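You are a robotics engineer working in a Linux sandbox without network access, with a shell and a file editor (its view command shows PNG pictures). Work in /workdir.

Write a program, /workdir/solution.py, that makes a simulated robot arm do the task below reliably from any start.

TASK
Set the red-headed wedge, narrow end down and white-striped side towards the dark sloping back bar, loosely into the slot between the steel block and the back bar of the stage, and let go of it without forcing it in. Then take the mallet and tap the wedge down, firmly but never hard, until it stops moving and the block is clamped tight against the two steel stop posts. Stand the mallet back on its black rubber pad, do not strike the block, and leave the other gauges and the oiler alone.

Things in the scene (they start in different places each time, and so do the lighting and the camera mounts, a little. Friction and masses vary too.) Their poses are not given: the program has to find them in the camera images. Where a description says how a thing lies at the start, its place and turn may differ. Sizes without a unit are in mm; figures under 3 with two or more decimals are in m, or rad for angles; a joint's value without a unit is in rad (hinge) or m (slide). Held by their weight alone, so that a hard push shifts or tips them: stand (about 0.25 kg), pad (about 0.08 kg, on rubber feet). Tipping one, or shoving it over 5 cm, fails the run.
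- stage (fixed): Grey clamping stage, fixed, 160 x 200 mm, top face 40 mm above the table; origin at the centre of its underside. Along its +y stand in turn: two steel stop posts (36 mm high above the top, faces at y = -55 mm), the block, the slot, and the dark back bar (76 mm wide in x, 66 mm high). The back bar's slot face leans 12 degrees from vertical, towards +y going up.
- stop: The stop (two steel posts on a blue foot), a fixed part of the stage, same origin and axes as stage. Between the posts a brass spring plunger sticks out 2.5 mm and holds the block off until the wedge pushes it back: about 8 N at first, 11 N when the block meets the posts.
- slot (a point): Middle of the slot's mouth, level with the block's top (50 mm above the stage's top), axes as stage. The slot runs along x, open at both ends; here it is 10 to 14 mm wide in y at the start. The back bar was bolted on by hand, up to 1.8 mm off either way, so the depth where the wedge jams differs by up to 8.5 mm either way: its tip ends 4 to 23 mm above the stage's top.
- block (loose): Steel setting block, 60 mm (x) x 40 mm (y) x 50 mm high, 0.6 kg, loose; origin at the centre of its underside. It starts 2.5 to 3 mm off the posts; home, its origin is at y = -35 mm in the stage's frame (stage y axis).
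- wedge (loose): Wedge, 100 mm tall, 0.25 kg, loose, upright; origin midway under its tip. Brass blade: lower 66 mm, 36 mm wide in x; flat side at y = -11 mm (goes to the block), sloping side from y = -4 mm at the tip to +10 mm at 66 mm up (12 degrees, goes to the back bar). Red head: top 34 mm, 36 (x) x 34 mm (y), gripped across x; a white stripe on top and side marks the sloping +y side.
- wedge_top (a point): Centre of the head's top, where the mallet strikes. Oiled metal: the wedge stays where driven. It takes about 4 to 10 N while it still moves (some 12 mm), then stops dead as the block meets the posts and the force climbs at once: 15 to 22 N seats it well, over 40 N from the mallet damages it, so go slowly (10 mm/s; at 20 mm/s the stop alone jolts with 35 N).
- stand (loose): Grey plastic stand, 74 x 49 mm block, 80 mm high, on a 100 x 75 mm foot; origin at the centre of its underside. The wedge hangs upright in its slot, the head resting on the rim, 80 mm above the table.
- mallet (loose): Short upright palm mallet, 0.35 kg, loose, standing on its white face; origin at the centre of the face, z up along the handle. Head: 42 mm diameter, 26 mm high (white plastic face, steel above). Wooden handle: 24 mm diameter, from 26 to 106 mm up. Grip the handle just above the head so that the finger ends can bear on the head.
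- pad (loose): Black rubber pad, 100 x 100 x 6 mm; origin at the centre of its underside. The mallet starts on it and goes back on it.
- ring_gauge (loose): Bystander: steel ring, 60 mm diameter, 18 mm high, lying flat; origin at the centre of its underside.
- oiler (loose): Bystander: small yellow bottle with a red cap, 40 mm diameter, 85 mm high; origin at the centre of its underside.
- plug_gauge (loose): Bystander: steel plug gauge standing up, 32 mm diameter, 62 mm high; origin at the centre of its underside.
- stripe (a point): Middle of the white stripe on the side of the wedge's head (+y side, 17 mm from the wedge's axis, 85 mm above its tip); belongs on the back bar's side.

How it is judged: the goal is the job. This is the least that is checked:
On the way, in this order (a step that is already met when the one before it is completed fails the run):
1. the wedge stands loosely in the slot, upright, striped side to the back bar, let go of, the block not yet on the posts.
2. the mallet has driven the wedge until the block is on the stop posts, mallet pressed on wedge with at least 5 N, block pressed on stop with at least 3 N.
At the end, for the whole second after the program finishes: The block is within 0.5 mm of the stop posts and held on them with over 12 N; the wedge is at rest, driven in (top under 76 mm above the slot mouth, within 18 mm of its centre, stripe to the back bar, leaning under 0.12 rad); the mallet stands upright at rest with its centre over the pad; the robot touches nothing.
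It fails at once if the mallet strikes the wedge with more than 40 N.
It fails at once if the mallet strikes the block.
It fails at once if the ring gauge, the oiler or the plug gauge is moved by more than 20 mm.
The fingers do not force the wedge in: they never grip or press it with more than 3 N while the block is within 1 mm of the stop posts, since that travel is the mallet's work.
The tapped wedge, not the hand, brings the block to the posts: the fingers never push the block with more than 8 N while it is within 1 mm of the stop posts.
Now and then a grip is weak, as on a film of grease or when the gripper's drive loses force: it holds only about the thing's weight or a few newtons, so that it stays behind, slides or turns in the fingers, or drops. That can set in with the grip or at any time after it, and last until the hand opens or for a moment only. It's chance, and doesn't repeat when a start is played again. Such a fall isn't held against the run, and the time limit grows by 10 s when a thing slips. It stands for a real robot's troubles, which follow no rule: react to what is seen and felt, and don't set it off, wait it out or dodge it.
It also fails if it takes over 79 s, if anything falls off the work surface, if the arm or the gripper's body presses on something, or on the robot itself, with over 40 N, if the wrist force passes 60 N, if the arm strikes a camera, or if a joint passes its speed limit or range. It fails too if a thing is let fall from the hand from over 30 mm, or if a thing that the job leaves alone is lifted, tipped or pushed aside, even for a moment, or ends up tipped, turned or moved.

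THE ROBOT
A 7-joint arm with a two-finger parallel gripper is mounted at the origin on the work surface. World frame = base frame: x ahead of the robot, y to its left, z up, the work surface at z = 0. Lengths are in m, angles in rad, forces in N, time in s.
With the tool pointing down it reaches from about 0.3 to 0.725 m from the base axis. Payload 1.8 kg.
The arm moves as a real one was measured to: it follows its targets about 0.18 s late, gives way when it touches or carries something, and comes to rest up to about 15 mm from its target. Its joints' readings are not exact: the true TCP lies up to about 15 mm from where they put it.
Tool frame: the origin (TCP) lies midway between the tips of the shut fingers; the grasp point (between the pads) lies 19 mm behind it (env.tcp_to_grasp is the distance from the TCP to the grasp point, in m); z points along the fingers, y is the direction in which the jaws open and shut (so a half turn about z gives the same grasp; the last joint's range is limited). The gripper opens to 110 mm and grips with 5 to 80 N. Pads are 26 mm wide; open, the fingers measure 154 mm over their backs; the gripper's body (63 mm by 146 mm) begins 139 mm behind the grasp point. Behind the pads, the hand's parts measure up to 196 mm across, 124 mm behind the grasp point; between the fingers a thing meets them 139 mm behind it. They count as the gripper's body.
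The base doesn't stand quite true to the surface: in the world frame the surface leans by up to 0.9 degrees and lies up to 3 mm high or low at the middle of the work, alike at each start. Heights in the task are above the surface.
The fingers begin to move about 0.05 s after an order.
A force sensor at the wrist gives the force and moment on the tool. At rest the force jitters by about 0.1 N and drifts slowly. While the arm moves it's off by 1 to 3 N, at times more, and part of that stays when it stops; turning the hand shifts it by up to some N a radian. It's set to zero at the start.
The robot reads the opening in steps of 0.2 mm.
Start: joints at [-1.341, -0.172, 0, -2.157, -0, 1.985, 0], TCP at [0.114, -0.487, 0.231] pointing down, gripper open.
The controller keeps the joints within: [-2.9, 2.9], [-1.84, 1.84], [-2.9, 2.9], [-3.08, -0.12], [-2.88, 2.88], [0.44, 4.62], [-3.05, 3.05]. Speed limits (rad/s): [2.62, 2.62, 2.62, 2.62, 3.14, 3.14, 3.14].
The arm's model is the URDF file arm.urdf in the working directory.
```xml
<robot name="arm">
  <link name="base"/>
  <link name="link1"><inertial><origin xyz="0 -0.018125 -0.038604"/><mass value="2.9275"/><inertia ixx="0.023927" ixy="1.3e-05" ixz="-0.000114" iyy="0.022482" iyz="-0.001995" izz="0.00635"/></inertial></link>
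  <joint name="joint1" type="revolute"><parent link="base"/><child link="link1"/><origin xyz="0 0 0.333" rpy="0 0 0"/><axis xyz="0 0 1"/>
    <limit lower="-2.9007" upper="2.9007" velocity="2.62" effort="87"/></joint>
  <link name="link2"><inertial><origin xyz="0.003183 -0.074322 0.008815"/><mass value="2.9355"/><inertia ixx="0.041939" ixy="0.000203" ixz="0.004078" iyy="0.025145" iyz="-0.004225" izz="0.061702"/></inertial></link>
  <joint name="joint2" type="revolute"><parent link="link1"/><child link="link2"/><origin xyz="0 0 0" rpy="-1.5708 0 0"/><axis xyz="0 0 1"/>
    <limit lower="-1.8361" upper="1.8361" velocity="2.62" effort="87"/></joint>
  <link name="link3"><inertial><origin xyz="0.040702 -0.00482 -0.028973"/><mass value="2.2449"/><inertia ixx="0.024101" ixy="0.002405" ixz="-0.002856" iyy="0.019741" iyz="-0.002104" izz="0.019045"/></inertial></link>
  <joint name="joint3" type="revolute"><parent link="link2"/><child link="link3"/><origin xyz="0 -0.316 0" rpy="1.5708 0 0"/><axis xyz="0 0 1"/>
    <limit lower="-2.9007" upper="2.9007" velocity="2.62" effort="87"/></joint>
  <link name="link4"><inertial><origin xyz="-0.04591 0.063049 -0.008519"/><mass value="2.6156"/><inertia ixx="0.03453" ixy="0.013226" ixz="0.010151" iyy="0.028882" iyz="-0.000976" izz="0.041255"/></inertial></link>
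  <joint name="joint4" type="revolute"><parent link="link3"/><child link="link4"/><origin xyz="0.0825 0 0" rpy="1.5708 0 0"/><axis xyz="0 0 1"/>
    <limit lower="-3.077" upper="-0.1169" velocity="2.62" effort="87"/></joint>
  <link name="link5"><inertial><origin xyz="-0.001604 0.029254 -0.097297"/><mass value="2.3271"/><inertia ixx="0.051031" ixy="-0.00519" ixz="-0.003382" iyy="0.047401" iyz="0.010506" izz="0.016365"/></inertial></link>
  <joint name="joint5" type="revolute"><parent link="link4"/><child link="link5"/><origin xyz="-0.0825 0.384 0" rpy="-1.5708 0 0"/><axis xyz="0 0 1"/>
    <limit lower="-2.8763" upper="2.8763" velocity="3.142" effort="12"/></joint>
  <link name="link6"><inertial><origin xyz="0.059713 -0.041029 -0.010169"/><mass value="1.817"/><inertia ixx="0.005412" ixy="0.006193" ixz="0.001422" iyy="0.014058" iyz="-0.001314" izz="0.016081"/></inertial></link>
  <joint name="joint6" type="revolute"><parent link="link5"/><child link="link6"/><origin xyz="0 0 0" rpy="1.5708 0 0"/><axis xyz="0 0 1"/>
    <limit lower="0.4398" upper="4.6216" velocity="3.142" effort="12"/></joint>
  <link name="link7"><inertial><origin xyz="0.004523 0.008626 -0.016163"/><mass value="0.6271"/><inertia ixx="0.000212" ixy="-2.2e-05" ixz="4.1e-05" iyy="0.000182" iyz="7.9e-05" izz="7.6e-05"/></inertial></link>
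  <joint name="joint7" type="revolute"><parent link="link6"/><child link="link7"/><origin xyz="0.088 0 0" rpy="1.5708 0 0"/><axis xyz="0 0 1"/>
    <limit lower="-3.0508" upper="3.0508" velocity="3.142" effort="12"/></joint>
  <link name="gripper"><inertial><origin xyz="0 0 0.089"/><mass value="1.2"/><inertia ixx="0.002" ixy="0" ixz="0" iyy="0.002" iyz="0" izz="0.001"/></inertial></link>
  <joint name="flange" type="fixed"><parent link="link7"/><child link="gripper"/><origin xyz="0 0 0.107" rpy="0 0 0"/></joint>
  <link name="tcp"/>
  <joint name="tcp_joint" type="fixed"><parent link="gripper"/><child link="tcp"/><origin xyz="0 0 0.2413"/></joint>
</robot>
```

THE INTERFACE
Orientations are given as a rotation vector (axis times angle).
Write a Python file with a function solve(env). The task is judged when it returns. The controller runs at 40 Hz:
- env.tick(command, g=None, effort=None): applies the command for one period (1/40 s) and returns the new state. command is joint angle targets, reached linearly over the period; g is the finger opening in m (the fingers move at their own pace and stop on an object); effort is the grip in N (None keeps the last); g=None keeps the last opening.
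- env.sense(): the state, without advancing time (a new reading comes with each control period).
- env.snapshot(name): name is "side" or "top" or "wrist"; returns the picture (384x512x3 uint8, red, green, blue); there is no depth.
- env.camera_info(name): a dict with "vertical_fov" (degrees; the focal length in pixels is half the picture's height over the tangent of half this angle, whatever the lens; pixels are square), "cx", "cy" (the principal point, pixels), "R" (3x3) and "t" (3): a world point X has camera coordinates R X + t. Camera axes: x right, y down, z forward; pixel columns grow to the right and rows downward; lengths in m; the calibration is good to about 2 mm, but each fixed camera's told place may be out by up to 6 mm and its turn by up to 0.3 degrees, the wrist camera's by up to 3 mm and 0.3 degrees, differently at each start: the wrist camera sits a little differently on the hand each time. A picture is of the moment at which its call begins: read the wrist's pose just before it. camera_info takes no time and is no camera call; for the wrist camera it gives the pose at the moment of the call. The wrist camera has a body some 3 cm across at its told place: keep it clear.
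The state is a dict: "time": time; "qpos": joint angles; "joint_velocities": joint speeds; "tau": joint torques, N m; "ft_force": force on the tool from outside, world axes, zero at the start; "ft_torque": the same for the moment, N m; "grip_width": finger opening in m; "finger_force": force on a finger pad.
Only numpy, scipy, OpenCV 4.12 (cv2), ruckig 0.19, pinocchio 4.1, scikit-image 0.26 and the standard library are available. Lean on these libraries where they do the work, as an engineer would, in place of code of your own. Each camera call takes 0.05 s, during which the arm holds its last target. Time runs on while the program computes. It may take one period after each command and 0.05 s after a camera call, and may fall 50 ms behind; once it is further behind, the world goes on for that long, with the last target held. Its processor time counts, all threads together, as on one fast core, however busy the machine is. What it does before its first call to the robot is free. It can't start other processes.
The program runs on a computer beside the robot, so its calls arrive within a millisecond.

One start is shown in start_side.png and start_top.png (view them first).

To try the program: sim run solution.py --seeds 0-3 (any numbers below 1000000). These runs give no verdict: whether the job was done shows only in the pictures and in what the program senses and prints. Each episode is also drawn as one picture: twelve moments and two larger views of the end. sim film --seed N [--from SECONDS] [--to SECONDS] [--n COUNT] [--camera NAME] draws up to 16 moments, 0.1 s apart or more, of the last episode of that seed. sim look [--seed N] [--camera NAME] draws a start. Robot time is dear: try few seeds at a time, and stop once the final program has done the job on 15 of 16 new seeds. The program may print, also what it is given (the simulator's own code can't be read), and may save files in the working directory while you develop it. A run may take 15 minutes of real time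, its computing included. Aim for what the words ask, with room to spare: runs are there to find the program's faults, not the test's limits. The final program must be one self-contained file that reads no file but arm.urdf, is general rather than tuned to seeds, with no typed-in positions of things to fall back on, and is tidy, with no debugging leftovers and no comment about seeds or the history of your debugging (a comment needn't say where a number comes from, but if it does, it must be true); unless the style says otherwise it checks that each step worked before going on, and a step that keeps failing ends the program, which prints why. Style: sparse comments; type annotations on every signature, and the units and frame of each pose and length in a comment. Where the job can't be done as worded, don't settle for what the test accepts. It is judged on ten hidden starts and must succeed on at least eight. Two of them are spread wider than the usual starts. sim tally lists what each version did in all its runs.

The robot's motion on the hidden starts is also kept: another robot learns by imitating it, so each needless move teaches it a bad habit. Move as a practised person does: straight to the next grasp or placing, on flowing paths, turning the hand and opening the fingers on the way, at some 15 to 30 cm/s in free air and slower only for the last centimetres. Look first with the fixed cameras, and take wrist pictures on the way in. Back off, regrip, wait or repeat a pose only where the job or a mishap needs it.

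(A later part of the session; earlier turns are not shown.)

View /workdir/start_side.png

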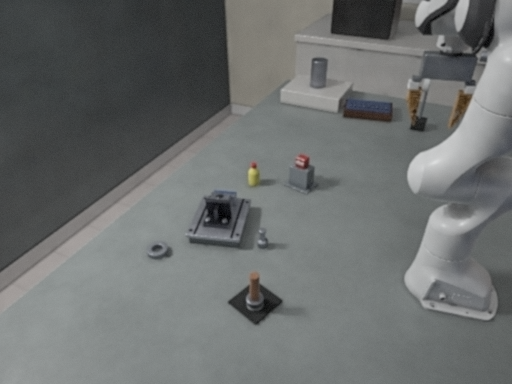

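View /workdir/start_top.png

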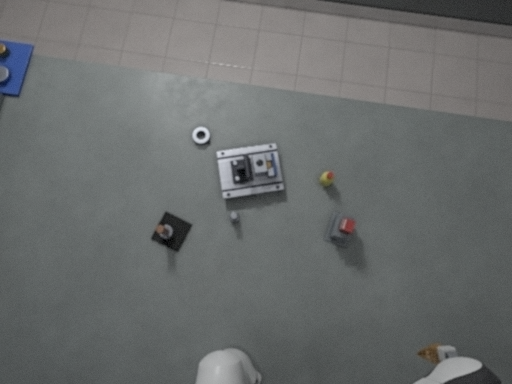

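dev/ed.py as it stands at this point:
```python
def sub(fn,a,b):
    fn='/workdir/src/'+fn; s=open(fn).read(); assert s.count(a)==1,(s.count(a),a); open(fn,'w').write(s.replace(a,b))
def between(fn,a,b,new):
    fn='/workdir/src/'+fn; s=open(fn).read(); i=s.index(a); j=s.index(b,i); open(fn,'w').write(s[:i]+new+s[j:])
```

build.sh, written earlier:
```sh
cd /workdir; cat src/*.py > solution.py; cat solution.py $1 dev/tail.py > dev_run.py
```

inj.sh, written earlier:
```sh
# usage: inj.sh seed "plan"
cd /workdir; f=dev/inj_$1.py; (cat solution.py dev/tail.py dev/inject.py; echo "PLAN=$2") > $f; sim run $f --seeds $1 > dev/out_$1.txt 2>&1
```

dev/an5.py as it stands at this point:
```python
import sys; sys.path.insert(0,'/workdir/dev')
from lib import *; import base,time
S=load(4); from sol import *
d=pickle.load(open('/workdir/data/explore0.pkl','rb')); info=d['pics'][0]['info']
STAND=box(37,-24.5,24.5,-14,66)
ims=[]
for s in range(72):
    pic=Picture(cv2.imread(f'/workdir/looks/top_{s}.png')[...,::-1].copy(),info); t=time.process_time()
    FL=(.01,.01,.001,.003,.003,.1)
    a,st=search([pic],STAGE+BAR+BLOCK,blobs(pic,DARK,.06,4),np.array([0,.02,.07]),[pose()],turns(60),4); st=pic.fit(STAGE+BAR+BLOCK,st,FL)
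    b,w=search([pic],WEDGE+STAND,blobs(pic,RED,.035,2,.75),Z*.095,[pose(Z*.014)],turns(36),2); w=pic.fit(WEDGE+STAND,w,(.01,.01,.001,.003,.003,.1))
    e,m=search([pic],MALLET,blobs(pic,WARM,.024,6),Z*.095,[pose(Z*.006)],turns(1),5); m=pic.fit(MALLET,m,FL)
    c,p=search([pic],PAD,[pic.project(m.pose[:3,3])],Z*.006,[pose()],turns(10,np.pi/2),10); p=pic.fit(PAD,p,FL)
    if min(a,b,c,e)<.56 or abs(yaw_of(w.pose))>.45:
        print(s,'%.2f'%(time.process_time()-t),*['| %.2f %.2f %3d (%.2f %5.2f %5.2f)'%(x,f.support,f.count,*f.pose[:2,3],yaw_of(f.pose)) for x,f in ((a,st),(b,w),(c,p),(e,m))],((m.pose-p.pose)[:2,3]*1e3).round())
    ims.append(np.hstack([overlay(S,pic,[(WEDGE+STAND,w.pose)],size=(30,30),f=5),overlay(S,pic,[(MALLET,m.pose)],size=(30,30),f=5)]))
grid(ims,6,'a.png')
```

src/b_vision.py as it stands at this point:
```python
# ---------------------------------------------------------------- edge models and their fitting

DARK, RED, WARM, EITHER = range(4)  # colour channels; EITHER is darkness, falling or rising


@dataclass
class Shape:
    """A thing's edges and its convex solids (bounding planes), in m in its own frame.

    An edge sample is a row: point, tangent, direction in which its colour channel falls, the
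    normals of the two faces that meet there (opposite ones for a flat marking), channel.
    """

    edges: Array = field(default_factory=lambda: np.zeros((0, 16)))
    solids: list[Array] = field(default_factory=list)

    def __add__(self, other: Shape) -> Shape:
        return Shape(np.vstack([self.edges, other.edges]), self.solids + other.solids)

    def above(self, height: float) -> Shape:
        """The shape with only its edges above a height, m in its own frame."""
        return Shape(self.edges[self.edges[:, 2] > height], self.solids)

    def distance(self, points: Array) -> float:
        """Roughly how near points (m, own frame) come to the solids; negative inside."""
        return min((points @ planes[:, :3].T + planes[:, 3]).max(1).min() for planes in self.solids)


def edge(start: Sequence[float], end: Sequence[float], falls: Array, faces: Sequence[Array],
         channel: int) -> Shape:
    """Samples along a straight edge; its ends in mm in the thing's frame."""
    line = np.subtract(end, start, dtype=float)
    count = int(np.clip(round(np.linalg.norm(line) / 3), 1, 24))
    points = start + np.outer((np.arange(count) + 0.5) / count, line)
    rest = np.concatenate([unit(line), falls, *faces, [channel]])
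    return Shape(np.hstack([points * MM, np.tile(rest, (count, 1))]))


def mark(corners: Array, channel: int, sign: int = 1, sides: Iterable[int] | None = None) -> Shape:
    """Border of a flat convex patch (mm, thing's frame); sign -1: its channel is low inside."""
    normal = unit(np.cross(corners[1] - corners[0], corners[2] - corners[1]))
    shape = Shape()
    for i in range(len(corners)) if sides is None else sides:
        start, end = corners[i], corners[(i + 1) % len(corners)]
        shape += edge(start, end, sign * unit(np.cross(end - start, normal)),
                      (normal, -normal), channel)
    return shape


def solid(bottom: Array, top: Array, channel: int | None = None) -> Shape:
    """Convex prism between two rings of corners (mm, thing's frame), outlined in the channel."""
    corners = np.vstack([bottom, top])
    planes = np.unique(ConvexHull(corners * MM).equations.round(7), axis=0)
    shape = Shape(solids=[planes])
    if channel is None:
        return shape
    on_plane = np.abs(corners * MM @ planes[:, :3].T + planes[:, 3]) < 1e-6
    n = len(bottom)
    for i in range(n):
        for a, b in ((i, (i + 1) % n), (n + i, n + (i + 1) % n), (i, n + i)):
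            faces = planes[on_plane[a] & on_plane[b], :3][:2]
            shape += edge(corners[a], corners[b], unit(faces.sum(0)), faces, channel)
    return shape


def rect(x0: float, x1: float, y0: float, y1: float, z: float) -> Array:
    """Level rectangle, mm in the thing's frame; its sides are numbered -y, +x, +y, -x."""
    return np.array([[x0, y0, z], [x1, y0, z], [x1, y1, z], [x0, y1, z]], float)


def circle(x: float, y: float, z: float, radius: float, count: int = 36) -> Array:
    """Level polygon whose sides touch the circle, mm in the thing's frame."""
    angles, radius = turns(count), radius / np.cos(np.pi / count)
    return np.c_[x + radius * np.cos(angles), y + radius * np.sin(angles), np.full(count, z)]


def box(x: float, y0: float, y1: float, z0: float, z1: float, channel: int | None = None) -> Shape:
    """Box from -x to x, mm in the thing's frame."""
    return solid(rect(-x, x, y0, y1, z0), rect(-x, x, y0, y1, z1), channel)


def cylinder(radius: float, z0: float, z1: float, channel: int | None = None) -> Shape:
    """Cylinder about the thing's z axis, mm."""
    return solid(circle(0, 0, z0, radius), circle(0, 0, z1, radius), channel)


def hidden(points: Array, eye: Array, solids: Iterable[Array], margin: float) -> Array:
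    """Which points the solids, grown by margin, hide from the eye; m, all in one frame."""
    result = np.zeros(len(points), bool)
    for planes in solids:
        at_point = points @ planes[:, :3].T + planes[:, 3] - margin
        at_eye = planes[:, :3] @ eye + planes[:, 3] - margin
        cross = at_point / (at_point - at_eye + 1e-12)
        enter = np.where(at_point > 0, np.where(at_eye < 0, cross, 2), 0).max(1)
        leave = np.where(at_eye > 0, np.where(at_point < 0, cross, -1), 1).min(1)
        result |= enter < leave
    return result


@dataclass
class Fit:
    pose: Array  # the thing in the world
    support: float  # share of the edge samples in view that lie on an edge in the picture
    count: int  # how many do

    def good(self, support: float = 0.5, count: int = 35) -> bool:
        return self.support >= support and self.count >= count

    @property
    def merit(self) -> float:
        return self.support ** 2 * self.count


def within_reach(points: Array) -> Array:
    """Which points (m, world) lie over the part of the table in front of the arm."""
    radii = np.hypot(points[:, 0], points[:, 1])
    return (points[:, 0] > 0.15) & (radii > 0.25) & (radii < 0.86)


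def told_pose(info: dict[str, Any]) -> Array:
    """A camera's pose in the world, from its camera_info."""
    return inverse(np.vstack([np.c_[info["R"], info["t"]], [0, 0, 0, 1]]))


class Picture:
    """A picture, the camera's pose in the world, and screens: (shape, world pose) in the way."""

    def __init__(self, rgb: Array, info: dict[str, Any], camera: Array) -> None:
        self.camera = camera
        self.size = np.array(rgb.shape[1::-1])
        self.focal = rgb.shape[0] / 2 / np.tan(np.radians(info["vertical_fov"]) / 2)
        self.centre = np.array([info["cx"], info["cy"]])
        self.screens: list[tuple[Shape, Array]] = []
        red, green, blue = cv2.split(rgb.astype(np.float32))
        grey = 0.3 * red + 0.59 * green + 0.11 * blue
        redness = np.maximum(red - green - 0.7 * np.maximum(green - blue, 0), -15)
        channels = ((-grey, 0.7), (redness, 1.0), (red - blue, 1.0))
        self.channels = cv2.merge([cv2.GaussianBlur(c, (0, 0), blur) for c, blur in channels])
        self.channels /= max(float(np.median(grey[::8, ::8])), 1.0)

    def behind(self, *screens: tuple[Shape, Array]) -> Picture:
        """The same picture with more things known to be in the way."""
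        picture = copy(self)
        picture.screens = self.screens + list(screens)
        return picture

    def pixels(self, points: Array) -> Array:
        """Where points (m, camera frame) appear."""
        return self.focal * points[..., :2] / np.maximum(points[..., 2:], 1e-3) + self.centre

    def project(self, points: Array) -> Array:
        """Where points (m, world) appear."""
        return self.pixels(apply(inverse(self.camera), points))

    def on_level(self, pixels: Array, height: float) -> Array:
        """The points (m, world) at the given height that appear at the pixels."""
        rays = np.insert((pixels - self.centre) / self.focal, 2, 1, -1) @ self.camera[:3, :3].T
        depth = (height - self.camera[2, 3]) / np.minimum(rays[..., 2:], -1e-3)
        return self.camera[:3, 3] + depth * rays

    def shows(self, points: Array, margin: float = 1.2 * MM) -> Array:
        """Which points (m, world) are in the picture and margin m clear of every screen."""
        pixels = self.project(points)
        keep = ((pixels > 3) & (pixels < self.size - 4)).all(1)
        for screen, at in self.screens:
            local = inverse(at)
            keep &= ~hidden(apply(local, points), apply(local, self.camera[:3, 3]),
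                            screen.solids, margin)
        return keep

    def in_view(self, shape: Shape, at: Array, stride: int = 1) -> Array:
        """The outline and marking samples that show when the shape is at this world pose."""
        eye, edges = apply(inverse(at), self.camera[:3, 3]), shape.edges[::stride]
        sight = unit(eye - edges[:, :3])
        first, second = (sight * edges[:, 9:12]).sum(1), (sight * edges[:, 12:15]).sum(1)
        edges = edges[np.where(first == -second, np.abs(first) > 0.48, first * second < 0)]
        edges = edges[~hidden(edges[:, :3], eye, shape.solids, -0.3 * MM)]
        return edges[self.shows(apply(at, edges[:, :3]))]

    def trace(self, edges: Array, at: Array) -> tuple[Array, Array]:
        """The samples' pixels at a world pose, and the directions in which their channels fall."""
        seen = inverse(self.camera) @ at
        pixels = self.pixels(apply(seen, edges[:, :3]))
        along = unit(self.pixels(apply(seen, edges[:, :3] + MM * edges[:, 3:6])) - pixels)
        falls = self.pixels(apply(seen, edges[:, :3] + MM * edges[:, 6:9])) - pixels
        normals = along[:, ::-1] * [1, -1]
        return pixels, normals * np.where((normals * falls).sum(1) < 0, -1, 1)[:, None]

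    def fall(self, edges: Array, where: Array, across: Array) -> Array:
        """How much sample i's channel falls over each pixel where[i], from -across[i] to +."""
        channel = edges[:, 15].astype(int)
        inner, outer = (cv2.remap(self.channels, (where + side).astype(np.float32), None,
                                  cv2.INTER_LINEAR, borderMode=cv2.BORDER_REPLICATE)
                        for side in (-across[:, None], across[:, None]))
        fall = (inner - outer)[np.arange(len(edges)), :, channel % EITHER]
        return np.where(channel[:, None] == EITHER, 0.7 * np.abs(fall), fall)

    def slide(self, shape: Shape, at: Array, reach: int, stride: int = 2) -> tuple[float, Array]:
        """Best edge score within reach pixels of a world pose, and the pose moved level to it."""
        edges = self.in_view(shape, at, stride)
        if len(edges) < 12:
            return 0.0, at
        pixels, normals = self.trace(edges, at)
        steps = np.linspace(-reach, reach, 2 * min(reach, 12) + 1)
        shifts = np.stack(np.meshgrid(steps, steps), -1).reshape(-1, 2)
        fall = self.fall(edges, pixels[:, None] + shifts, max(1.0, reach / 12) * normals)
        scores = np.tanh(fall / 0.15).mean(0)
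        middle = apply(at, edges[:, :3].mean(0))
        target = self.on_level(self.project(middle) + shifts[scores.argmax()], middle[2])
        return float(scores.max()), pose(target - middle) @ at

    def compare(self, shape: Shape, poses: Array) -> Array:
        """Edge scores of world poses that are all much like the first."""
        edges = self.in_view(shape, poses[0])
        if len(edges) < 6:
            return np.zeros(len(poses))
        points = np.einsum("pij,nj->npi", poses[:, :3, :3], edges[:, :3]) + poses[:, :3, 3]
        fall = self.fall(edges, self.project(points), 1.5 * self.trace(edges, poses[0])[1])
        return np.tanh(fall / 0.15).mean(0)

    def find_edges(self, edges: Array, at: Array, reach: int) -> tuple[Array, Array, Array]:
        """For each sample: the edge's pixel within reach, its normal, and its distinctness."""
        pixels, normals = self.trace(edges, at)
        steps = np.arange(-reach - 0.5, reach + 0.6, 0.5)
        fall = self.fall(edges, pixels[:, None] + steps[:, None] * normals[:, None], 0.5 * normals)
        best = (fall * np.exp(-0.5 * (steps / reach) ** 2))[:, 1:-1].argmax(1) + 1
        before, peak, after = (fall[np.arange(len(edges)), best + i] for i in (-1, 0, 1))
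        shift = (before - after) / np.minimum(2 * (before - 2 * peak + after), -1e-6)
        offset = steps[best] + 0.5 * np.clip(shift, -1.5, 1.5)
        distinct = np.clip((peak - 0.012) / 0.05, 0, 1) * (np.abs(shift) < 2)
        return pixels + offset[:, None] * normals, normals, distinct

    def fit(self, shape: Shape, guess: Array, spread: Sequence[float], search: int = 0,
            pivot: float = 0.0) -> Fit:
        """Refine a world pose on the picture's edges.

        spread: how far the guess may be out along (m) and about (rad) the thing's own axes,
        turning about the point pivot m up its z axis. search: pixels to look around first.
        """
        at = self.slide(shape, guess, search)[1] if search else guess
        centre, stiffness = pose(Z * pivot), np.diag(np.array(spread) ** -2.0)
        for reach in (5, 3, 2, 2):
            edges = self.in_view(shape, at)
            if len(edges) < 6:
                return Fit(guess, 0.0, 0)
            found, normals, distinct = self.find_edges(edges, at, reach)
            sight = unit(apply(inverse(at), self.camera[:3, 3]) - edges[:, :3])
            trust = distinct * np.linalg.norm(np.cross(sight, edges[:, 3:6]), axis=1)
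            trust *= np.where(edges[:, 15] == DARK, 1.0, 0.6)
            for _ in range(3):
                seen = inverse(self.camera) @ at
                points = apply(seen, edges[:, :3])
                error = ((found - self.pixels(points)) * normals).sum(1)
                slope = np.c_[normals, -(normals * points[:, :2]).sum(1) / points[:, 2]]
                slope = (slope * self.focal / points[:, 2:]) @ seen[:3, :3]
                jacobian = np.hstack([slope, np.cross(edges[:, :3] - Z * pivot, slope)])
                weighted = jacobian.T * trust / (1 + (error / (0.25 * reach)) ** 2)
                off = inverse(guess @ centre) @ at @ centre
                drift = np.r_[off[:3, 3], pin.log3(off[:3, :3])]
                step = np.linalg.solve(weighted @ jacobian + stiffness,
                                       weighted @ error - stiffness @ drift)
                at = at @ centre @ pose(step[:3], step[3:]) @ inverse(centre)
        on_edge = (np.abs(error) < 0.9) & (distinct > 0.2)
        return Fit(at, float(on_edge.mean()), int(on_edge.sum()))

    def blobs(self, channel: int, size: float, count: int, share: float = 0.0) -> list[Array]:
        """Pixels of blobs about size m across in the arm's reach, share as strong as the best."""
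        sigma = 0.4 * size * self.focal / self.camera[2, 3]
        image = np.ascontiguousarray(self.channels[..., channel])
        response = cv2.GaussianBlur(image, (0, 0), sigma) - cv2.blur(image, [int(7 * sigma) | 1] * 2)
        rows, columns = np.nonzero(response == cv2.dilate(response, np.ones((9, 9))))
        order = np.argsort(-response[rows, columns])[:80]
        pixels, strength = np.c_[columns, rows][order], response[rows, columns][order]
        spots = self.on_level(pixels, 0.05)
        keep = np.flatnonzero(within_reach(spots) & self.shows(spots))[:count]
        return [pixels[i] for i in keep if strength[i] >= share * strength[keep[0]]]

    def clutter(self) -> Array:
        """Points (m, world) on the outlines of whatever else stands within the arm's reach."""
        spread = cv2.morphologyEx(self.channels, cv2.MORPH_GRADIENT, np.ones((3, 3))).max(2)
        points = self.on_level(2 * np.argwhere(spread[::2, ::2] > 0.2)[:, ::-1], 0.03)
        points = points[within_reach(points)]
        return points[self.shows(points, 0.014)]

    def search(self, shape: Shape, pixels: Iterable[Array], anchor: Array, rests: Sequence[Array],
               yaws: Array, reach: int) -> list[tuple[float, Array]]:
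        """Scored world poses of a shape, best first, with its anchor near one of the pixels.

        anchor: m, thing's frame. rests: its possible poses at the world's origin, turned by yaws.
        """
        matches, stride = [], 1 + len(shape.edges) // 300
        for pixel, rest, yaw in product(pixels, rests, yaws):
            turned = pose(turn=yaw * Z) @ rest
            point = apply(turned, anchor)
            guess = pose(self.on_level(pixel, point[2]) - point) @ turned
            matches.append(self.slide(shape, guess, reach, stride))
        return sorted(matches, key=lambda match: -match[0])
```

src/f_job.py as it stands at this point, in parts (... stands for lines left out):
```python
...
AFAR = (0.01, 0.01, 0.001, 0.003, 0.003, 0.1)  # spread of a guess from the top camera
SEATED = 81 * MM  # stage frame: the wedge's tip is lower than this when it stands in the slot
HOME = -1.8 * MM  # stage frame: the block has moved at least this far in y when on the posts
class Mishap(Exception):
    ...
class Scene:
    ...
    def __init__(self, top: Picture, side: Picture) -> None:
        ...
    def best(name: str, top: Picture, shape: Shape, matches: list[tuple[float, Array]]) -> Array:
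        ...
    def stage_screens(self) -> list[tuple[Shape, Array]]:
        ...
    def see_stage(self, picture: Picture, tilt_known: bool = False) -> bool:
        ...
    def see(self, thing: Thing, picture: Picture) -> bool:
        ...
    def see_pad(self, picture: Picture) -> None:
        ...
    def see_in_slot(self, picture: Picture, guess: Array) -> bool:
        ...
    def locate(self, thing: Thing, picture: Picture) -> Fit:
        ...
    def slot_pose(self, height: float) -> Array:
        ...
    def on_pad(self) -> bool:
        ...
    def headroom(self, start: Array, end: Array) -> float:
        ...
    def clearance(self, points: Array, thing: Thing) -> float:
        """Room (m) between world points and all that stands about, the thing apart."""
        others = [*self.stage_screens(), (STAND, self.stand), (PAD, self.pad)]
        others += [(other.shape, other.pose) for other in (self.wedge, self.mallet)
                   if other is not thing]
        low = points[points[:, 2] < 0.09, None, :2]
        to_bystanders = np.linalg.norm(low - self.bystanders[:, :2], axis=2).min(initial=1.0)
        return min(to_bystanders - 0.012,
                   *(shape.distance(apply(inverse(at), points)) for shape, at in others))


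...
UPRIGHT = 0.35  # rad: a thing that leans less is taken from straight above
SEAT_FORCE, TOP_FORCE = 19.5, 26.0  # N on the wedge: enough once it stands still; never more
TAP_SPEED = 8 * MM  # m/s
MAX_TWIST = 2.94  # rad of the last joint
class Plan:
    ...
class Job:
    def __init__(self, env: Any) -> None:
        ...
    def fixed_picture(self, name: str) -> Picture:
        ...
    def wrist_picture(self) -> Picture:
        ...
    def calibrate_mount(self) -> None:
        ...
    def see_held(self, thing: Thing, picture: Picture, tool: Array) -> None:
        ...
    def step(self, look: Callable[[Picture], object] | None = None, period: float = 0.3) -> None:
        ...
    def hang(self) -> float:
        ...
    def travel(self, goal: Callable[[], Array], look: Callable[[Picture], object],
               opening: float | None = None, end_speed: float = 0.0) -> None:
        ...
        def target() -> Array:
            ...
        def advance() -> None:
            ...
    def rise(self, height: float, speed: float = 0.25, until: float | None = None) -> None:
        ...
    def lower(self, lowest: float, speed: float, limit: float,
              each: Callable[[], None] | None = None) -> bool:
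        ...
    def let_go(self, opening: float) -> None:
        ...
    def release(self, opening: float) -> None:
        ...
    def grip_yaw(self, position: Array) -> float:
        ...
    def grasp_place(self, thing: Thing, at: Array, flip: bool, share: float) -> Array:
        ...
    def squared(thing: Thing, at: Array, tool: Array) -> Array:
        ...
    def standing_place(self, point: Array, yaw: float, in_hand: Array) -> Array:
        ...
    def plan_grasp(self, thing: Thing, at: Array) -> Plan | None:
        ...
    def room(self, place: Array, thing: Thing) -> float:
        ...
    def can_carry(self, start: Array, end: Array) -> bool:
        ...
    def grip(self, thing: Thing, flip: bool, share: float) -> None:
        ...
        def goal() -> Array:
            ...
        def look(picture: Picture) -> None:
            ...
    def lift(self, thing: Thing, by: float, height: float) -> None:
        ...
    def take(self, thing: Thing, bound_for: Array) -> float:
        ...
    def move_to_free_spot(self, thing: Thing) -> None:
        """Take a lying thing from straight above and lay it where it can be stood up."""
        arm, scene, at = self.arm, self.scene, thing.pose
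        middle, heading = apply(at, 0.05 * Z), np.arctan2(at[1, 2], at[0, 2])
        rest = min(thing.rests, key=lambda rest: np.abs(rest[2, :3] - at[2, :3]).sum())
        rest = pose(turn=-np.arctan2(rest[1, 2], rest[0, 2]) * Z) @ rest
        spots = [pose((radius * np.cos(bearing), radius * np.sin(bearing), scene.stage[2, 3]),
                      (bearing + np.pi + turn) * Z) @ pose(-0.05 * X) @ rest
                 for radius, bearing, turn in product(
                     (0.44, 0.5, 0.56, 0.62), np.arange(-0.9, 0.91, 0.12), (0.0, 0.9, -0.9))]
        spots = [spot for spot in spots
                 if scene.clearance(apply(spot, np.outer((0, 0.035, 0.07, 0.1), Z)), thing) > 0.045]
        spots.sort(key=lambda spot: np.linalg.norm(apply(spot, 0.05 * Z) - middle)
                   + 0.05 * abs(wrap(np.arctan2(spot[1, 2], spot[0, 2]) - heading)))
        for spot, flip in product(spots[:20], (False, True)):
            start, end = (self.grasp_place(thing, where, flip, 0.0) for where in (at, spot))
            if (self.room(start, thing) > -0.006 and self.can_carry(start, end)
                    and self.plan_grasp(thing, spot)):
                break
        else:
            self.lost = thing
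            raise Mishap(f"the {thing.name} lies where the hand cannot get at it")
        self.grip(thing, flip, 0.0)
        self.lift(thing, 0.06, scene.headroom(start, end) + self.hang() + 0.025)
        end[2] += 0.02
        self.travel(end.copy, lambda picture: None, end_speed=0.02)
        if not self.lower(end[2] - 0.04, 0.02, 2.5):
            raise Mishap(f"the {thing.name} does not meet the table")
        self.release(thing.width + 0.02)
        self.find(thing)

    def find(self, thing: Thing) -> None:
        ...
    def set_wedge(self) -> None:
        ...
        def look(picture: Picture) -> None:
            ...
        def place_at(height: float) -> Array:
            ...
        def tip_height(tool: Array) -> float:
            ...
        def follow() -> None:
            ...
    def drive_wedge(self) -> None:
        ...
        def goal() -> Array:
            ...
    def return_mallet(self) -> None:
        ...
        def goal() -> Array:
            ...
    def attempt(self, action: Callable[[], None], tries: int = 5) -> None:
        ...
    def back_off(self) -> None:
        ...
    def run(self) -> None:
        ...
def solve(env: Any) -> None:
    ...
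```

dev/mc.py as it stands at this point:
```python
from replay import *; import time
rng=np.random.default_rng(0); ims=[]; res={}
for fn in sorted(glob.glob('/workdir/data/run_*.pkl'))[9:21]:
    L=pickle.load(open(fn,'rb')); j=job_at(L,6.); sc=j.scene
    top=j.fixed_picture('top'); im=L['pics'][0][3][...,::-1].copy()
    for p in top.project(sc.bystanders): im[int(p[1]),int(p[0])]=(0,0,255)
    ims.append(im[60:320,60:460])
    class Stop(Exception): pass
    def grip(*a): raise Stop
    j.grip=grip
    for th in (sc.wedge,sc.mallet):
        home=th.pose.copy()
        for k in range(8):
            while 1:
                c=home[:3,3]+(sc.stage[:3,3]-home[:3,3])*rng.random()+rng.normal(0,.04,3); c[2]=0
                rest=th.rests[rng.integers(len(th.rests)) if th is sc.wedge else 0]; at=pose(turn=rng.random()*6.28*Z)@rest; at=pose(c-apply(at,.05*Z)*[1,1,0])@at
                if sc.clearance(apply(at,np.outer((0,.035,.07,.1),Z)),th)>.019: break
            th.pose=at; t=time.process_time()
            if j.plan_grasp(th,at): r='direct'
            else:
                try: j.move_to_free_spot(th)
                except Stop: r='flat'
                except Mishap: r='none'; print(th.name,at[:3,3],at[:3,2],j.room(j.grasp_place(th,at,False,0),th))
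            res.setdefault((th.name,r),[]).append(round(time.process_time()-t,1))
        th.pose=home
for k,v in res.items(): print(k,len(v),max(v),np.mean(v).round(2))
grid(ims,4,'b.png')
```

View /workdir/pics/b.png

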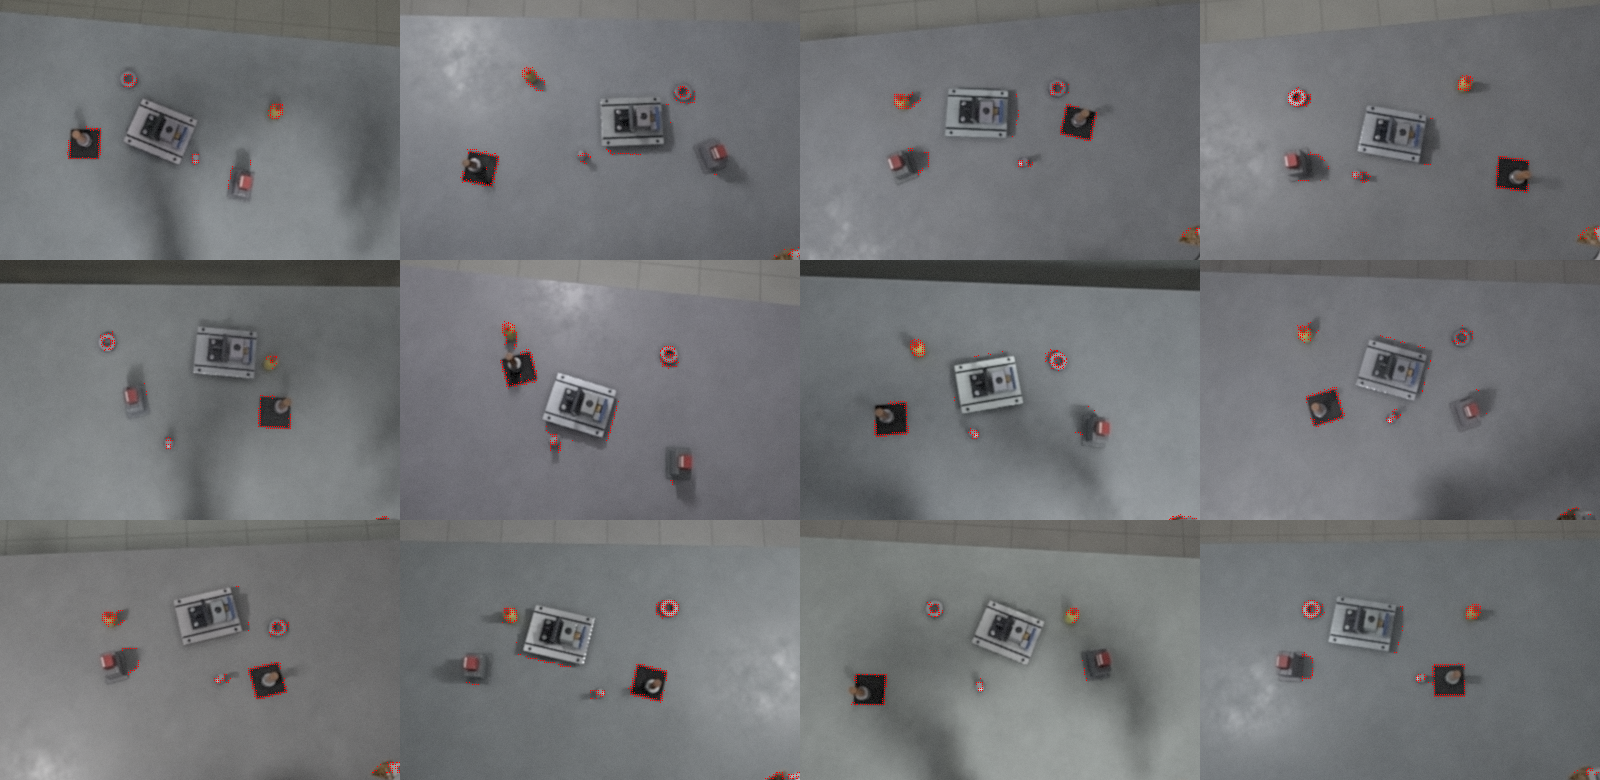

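```bash
cd /workdir; python - <<'E'
import sys; sys.path.insert(0,'/workdir/dev')
from ed import *
between('b_vision.py',"    def clutter(","    def search(",'''    def clutter(self) -> Array:
        """Points (m, world) on whatever else shines or has colour within the arm's reach."""
        contrast = self.channels - cv2.blur(self.channels, (31, 31))
        sharp = cv2.morphologyEx(self.channels, cv2.MORPH_GRADIENT, np.ones((3, 3))).max(2) > 0.12
        found = sharp & ((contrast[..., DARK] < -0.16) | (contrast[..., WARM] > 0.15))
        found &= (self.channels[..., DARK] < -1.05) | (contrast[..., WARM] > 0.15)
        pixels = np.argwhere(found)[::2, ::-1]
        below = self.on_level(pixels, 0.0)
        return self.on_level(pixels[within_reach(below) & self.shows(below, 0.016)], 0.04)

''')
sub('f_job.py',"to_bystanders - 0.012","to_bystanders - 0.015")
sub('f_job.py',"self.room(start, thing) > -0.006","self.room(start, thing) > -0.008")
E
sed -i "s/print(th.name,at\[:3,3\],at\[:3,2\],/print(th.name,at[:3,3],at[2,:3],/" dev/mc.py; python dev/mc.py
```

View /workdir/pics/b.png

```text
wedge [0.3755 0.036  0.018 ] [1. 0. 0.] -0.009448088593085293
wedge [ 0.5391 -0.0368 -0.004 ] [ 0.     -0.9523  0.3051] -0.009201053578032503
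wedge [ 0.5787 -0.2706  0.018 ] [1. 0. 0.] 0.004556217488989461
wedge [ 0.5144 -0.2913  0.018 ] [1. 0. 0.] 0.001970797718451732
wedge [ 0.6205 -0.2506  0.018 ] [1. 0. 0.] 0.0003367700276614774
wedge [0.4748 0.2254 0.018 ] [1. 0. 0.] 0.02186655742824274
wedge [0.6139 0.2966 0.018 ] [1. 0. 0.] 0.01629868617473488
wedge [0.4763 0.1716 0.018 ] [1. 0. 0.] 0.010700881380962216
wedge [0.486  0.2165 0.018 ] [1. 0. 0.] 0.029171454033215957
wedge [ 0.4817  0.1451 -0.004 ] [ 0.     -0.9523  0.3051] -0.008832731521080446
wedge [0.6033 0.25   0.018 ] [1. 0. 0.] 0.004221034491985701
wedge [ 0.533 -0.027  0.018] [1. 0. 0.] -0.004636815219929154
mallet [ 0.5962 -0.2926  0.023 ] [ 0.      0.995  -0.0998] -0.011198017886922575
mallet [ 0.633 -0.345  0.023] [ 0.      0.995  -0.0998] -0.014232462588777403
mallet [ 0.5733 -0.2279  0.023 ] [ 0.      0.995  -0.0998] -0.013518717196874834
mallet [ 0.6548 -0.3547  0.023 ] [ 0.      0.995  -0.0998] -0.01446707554934111
wedge [ 0.5418 -0.1733  0.018 ] [1. 0. 0.] -0.004512472568737666
wedge [ 0.5338 -0.126   0.018 ] [1. 0. 0.] 0.0013885594500622628
wedge [ 0.5765 -0.2077  0.018 ] [1. 0. 0.] 0.001324084735330612
wedge [0.6879 0.0647 0.018 ] [1. 0. 0.] 0.06504905571999747
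wedge [0.5895 0.1387 0.018 ] [1. 0. 0.] 0.024139691190038823
wedge [0.5326 0.1263 0.018 ] [1. 0. 0.] 0.032467462667362584
mallet [ 0.4161 -0.1125  0.023 ] [ 0.      0.995  -0.0998] -0.01440995692710327
mallet [ 0.4652 -0.1615  0.023 ] [ 0.      0.995  -0.0998] -0.012147082125992893
mallet [ 0.4989 -0.1577  0.023 ] [ 0.      0.995  -0.0998] -0.011703009889919812
wedge [0.5846 0.3215 0.018 ] [1. 0. 0.] 0.01611139403651657
wedge [0.5226 0.2911 0.018 ] [1. 0. 0.] 0.013603411288069502
wedge [ 0.5923 -0.2687 -0.004 ] [ 0.     -0.9523  0.3051] -0.014428456959922495
wedge [ 0.5516 -0.1534  0.018 ] [1. 0. 0.] 0.04145101886686423
wedge [0.4349 0.2483 0.018 ] [1. 0. 0.] 0.05536406222837127
('wedge', 'none') 23 2.4 1.69
('wedge', 'flat') 44 1.4 0.25
('wedge', 'direct') 29 0.0 0.0
('mallet', 'direct') 52 0.2 0.05
('mallet', 'flat') 37 0.9 0.24
('mallet', 'none') 7 0.1 0.1
```

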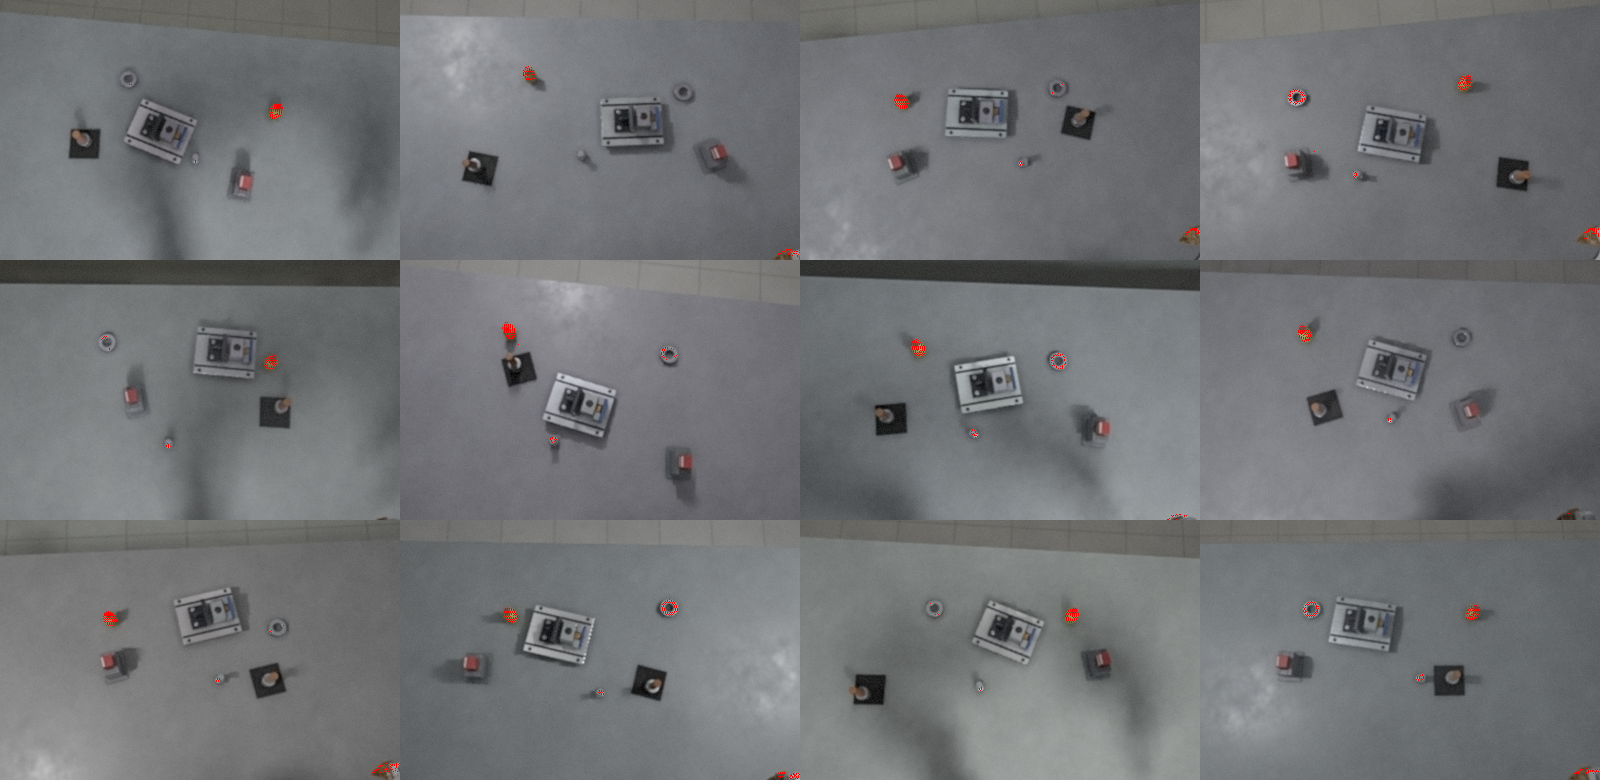

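```bash
cd /workdir; python - <<'E'
import sys; sys.path.insert(0,'/workdir/dev')
from ed import *
between('b_vision.py',"    def clutter(","    def search(",'''    def clutter(self) -> Array:
        """Points (m, world) on the outlines of whatever else stands within the arm's reach."""
        contrast = cv2.morphologyEx(self.channels, cv2.MORPH_GRADIENT, np.ones((3, 3))).max(2)
        pixels = 2 * np.argwhere(contrast[::2, ::2] > 0.19)[:, ::-1]
        below = self.on_level(pixels, 0.0)
        return self.on_level(pixels[within_reach(below) & self.shows(below, 0.028)], 0.03)

''')
sub('f_job.py',"to_bystanders - 0.015","to_bystanders - 0.01")
E
python dev/mc.py | tail -6; sh dev/build.sh
sh dev/inj.sh 1 "[(1,1.3,16,'open')]" & sh dev/inj.sh 14 "[(2,1.7,16,'open')]" & sh dev/inj.sh 15 "[(1,1.6,16,'open')]" & sh dev/inj.sh 16 "[(2,1.3,1,'open'),(2,5.0,60,'weak')]" & wait; cat dev/out_{1,14,15,16}.txt
```

```text
('wedge', 'flat') 46 0.9 0.23
('wedge', 'direct') 31 0.0 0.0
('mallet', 'flat') 48 1.0 0.24
('mallet', 'direct') 47 0.1 0.04
('wedge', 'none') 19 2.5 1.84
('mallet', 'none') 1 0.1 0.1
seed 1: ran (43.48 s, 2.28 s of it while the program computed)
  peaks (forces smoothed over 0.04 s; joint_speed as a share of its limit): {'wrist_N': 17.12, 'joint_speed': 0.62}
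  printed:
    INJECT 4.275
    4.8 s: the wedge slipped out of the fingers; trying again
    in slot 5.17 False 0.14 [ 0.   -0.85 62.  ] [-2.5534 -1.8054 53.084 ] [-0.0003  0.0073 -0.0014] block [0.8482 0.7992]
    lower 11.34 True went 6.5 base 0.1 in hand [ 1.2057  0.0736 73.9204] [-0.0148 -0.0002 -0.9999]
    lower 15.72 True went 12.9 base -2.2 in hand [-74.7514  -0.1317 -15.6086] [ 0.996  -0.0015  0.0895]
    in slot 16.87 False 0.77 [ 0.8492 -0.0509 62.    ] [-3.9483  0.0339  4.8594] [ 0.0035 -0.0069  0.0124] block [0.8482 0.7992]
    lower 20.43 False went 10.0 base -0.8 in hand [-74.7514  -0.1317 -15.6086] [ 0.996  -0.0015  0.0895]
    lower 26.18 True went 27.7 base -1.9 in hand [-48.9988  -0.0284  58.1143] [ 0.5958  0.0003 -0.8031]
    in slot 26.58 True 0.66 [ 0.9204 -0.2816 68.3777] [ 0.9043  1.2822 67.6614] [-0.0003  0.0023 -0.0018] block [1.3416 0.6036]
    lower 33.71 True went 4.7 base -3.1 in hand [ 1.0089  0.     29.0924] [ 0.0008  0.     -1.    ]
    driven 36.5083 19.60339499265513 0.013838146493885872 [ 0.0008 -0.0021  0.    ] [0.0009 0.0013 0.0556]
    lower 41.11 True went 14.8 base -3.3 in hand [ 1.0089  0.     29.0924] [ 0.0008  0.     -1.    ]
    Done: the block is clamped and the mallet is back on its pad.
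    weak [(4.4, 0), (11.74, 41), (36.83, 61)]
    log 223300_12015
seed 1 drawn, picture: /workdir/pics/film_32_1.png
1 run
seed 14: ran (42.96 s, 1.98 s of it while the program computed)
  peaks (forces smoothed over 0.04 s; joint_speed as a share of its limit): {'wrist_N': 17.74, 'joint_speed': 0.47}
  printed:
    lower 7.71 True went 28.7 base -2.5 in hand [ 1.3007  0.2355 73.3524] [-0.0118 -0.001  -0.9999]
    in slot 8.13 True 0.82 [-0.5437 -0.4339 67.6172] [-0.024  -0.5825 68.1592] [ 0.0008  0.0073 -0.0025] block [-0.4062  0.3952]
    INJECT 12.1083
    12.9 s: the mallet slipped out of the fingers; trying again
    lower 19.98 False went 10.4 base 0.0 in hand [ 0.1058 -0.     29.4494] [-0.0014  0.     -1.    ]
      moved in hand 21.21 [-44.7186   0.      11.0831] [-35.6728   0.0122  24.9244] [ 0.8093  0.     -0.5874]
    lower 24.76 True went 3.2 base -3.3 in hand [-35.6728   0.0122  24.9244] [ 0.8093  0.     -0.5874]
    25.7 s: the mallet does not stand on its pad; trying again
    lower 34.76 True went 7.7 base -3.4 in hand [-0.1652  0.     29.6059] [-0.0026  0.     -1.    ]
    driven 37.5583 19.773513857225726 0.012475329179617689 [-0.0005 -0.0023 -0.    ] [-0.     -0.0006  0.0549]
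    lower 40.58 True went 3.3 base -3.3 in hand [-0.1652  0.     29.6059] [-0.0026  0.     -1.    ]
    Done: the block is clamped and the mallet is back on its pad.
    weak [(12.21, 0)]
    log 223301_12017
seed 14 drawn, picture: /workdir/pics/film_34_14.png
1 run
seed 15: ran (21.47 s, 0.94 s of it while the program computed)
  peaks (forces smoothed over 0.04 s; joint_speed as a share of its limit): {'wrist_N': 3.99, 'joint_speed': 0.54}
  printed:
    INJECT 4.4417
    5.0 s: the wedge slipped out of the fingers; trying again
    in slot 5.37 False 0.04 [ 0.   -0.85 62.  ] [ 4.3188 -1.4933 60.177 ] [-0.     -0.0004 -0.0019] block [-0.8254  0.8487]
    in slot 6.93 False 0.0 [-0.8216 -0.0012 62.    ] [-0.8216 -0.0012 62.    ] [ 0.  0. -0.] block [-0.8254  0.8487]
    lower 9.74 False went 11.9 base 0.0 in hand [-0.009   0.1344 73.7227] [-0.0011 -0.0004 -1.    ]
    lower 14.82 True went 2.2 base -2.3 in hand [69.6704  0.175  31.4486] [-0.8636 -0.0018 -0.5043]
    15.5 s: the wedge does not go into the slot; trying again
    lower 16.39 True went 3.5 base -2.1 in hand [69.5498  0.1571 31.6362] [-0.8626 -0.0014 -0.506 ]
    17.1 s: the wedge does not go into the slot; trying again
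    lower 17.94 True went 3.7 base -2.1 in hand [69.5903  0.1072 31.5945] [-0.8629 -0.0009 -0.5053]
    18.6 s: the wedge does not go into the slot; trying again
    lower 19.49 True went 3.7 base -2.1 in hand [69.4896  0.0864 31.7825] [-0.8624 -0.0006 -0.5062]
    Gave up: the wedge does not go into the slot.
    weak [(4.52, 0)]
    log 223280_12018
seed 15 drawn, picture: /workdir/pics/film_33_15.png
1 run
seed 16: ran (23.57 s, 0.34 s of it while the program computed)
  peaks (forces smoothed over 0.04 s; joint_speed as a share of its limit): {'wrist_N': 17.75, 'joint_speed': 0.3}
  printed:
    lower 8.62 True went 18.4 base -2.3 in hand [-0.835   0.2218 74.6309] [-0.0008  0.0001 -1.    ]
    in slot 9.02 True 0.81 [-5.851  -0.3286 75.    ] [-5.3746 -0.2525 75.9293] [ 0.0023  0.0014 -0.    ] block [-5.8591  0.3923]
    INJECT 12.3167
    lower 13.99 True went 1.4 base -3.2 in hand [ 0.8266 -0.0074 28.6945] [-0.0024 -0.     -1.    ]
    driven 16.6667 19.645905558342427 0.0125321972728758 [-0.0056 -0.0023 -0.    ] [-0.0054 -0.0003  0.0686]
    lower 17.72 False went 14.6 base -2.9 in hand [ 0.8266 -0.0074 28.6945] [-0.0024 -0.     -1.    ]
    17.9 s: the grip on the mallet was too weak; trying again
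      moved in hand 19.17 [-0.2206 -0.     28.2565] [-0.2105 -0.0043 24.2565] [ 0.002  0.    -1.   ]
    lower 21.17 True went -2.6 base -3.4 in hand [-0.2105 -0.0043 24.2565] [ 0.002 -0.    -1.   ]
    Done: the block is clamped and the mallet is back on its pad.
    weak [(12.39, 60), (16.04, 10)]
    log 223281_12013
seed 16 drawn, picture: /workdir/pics/film_31_16.png
1 run
```

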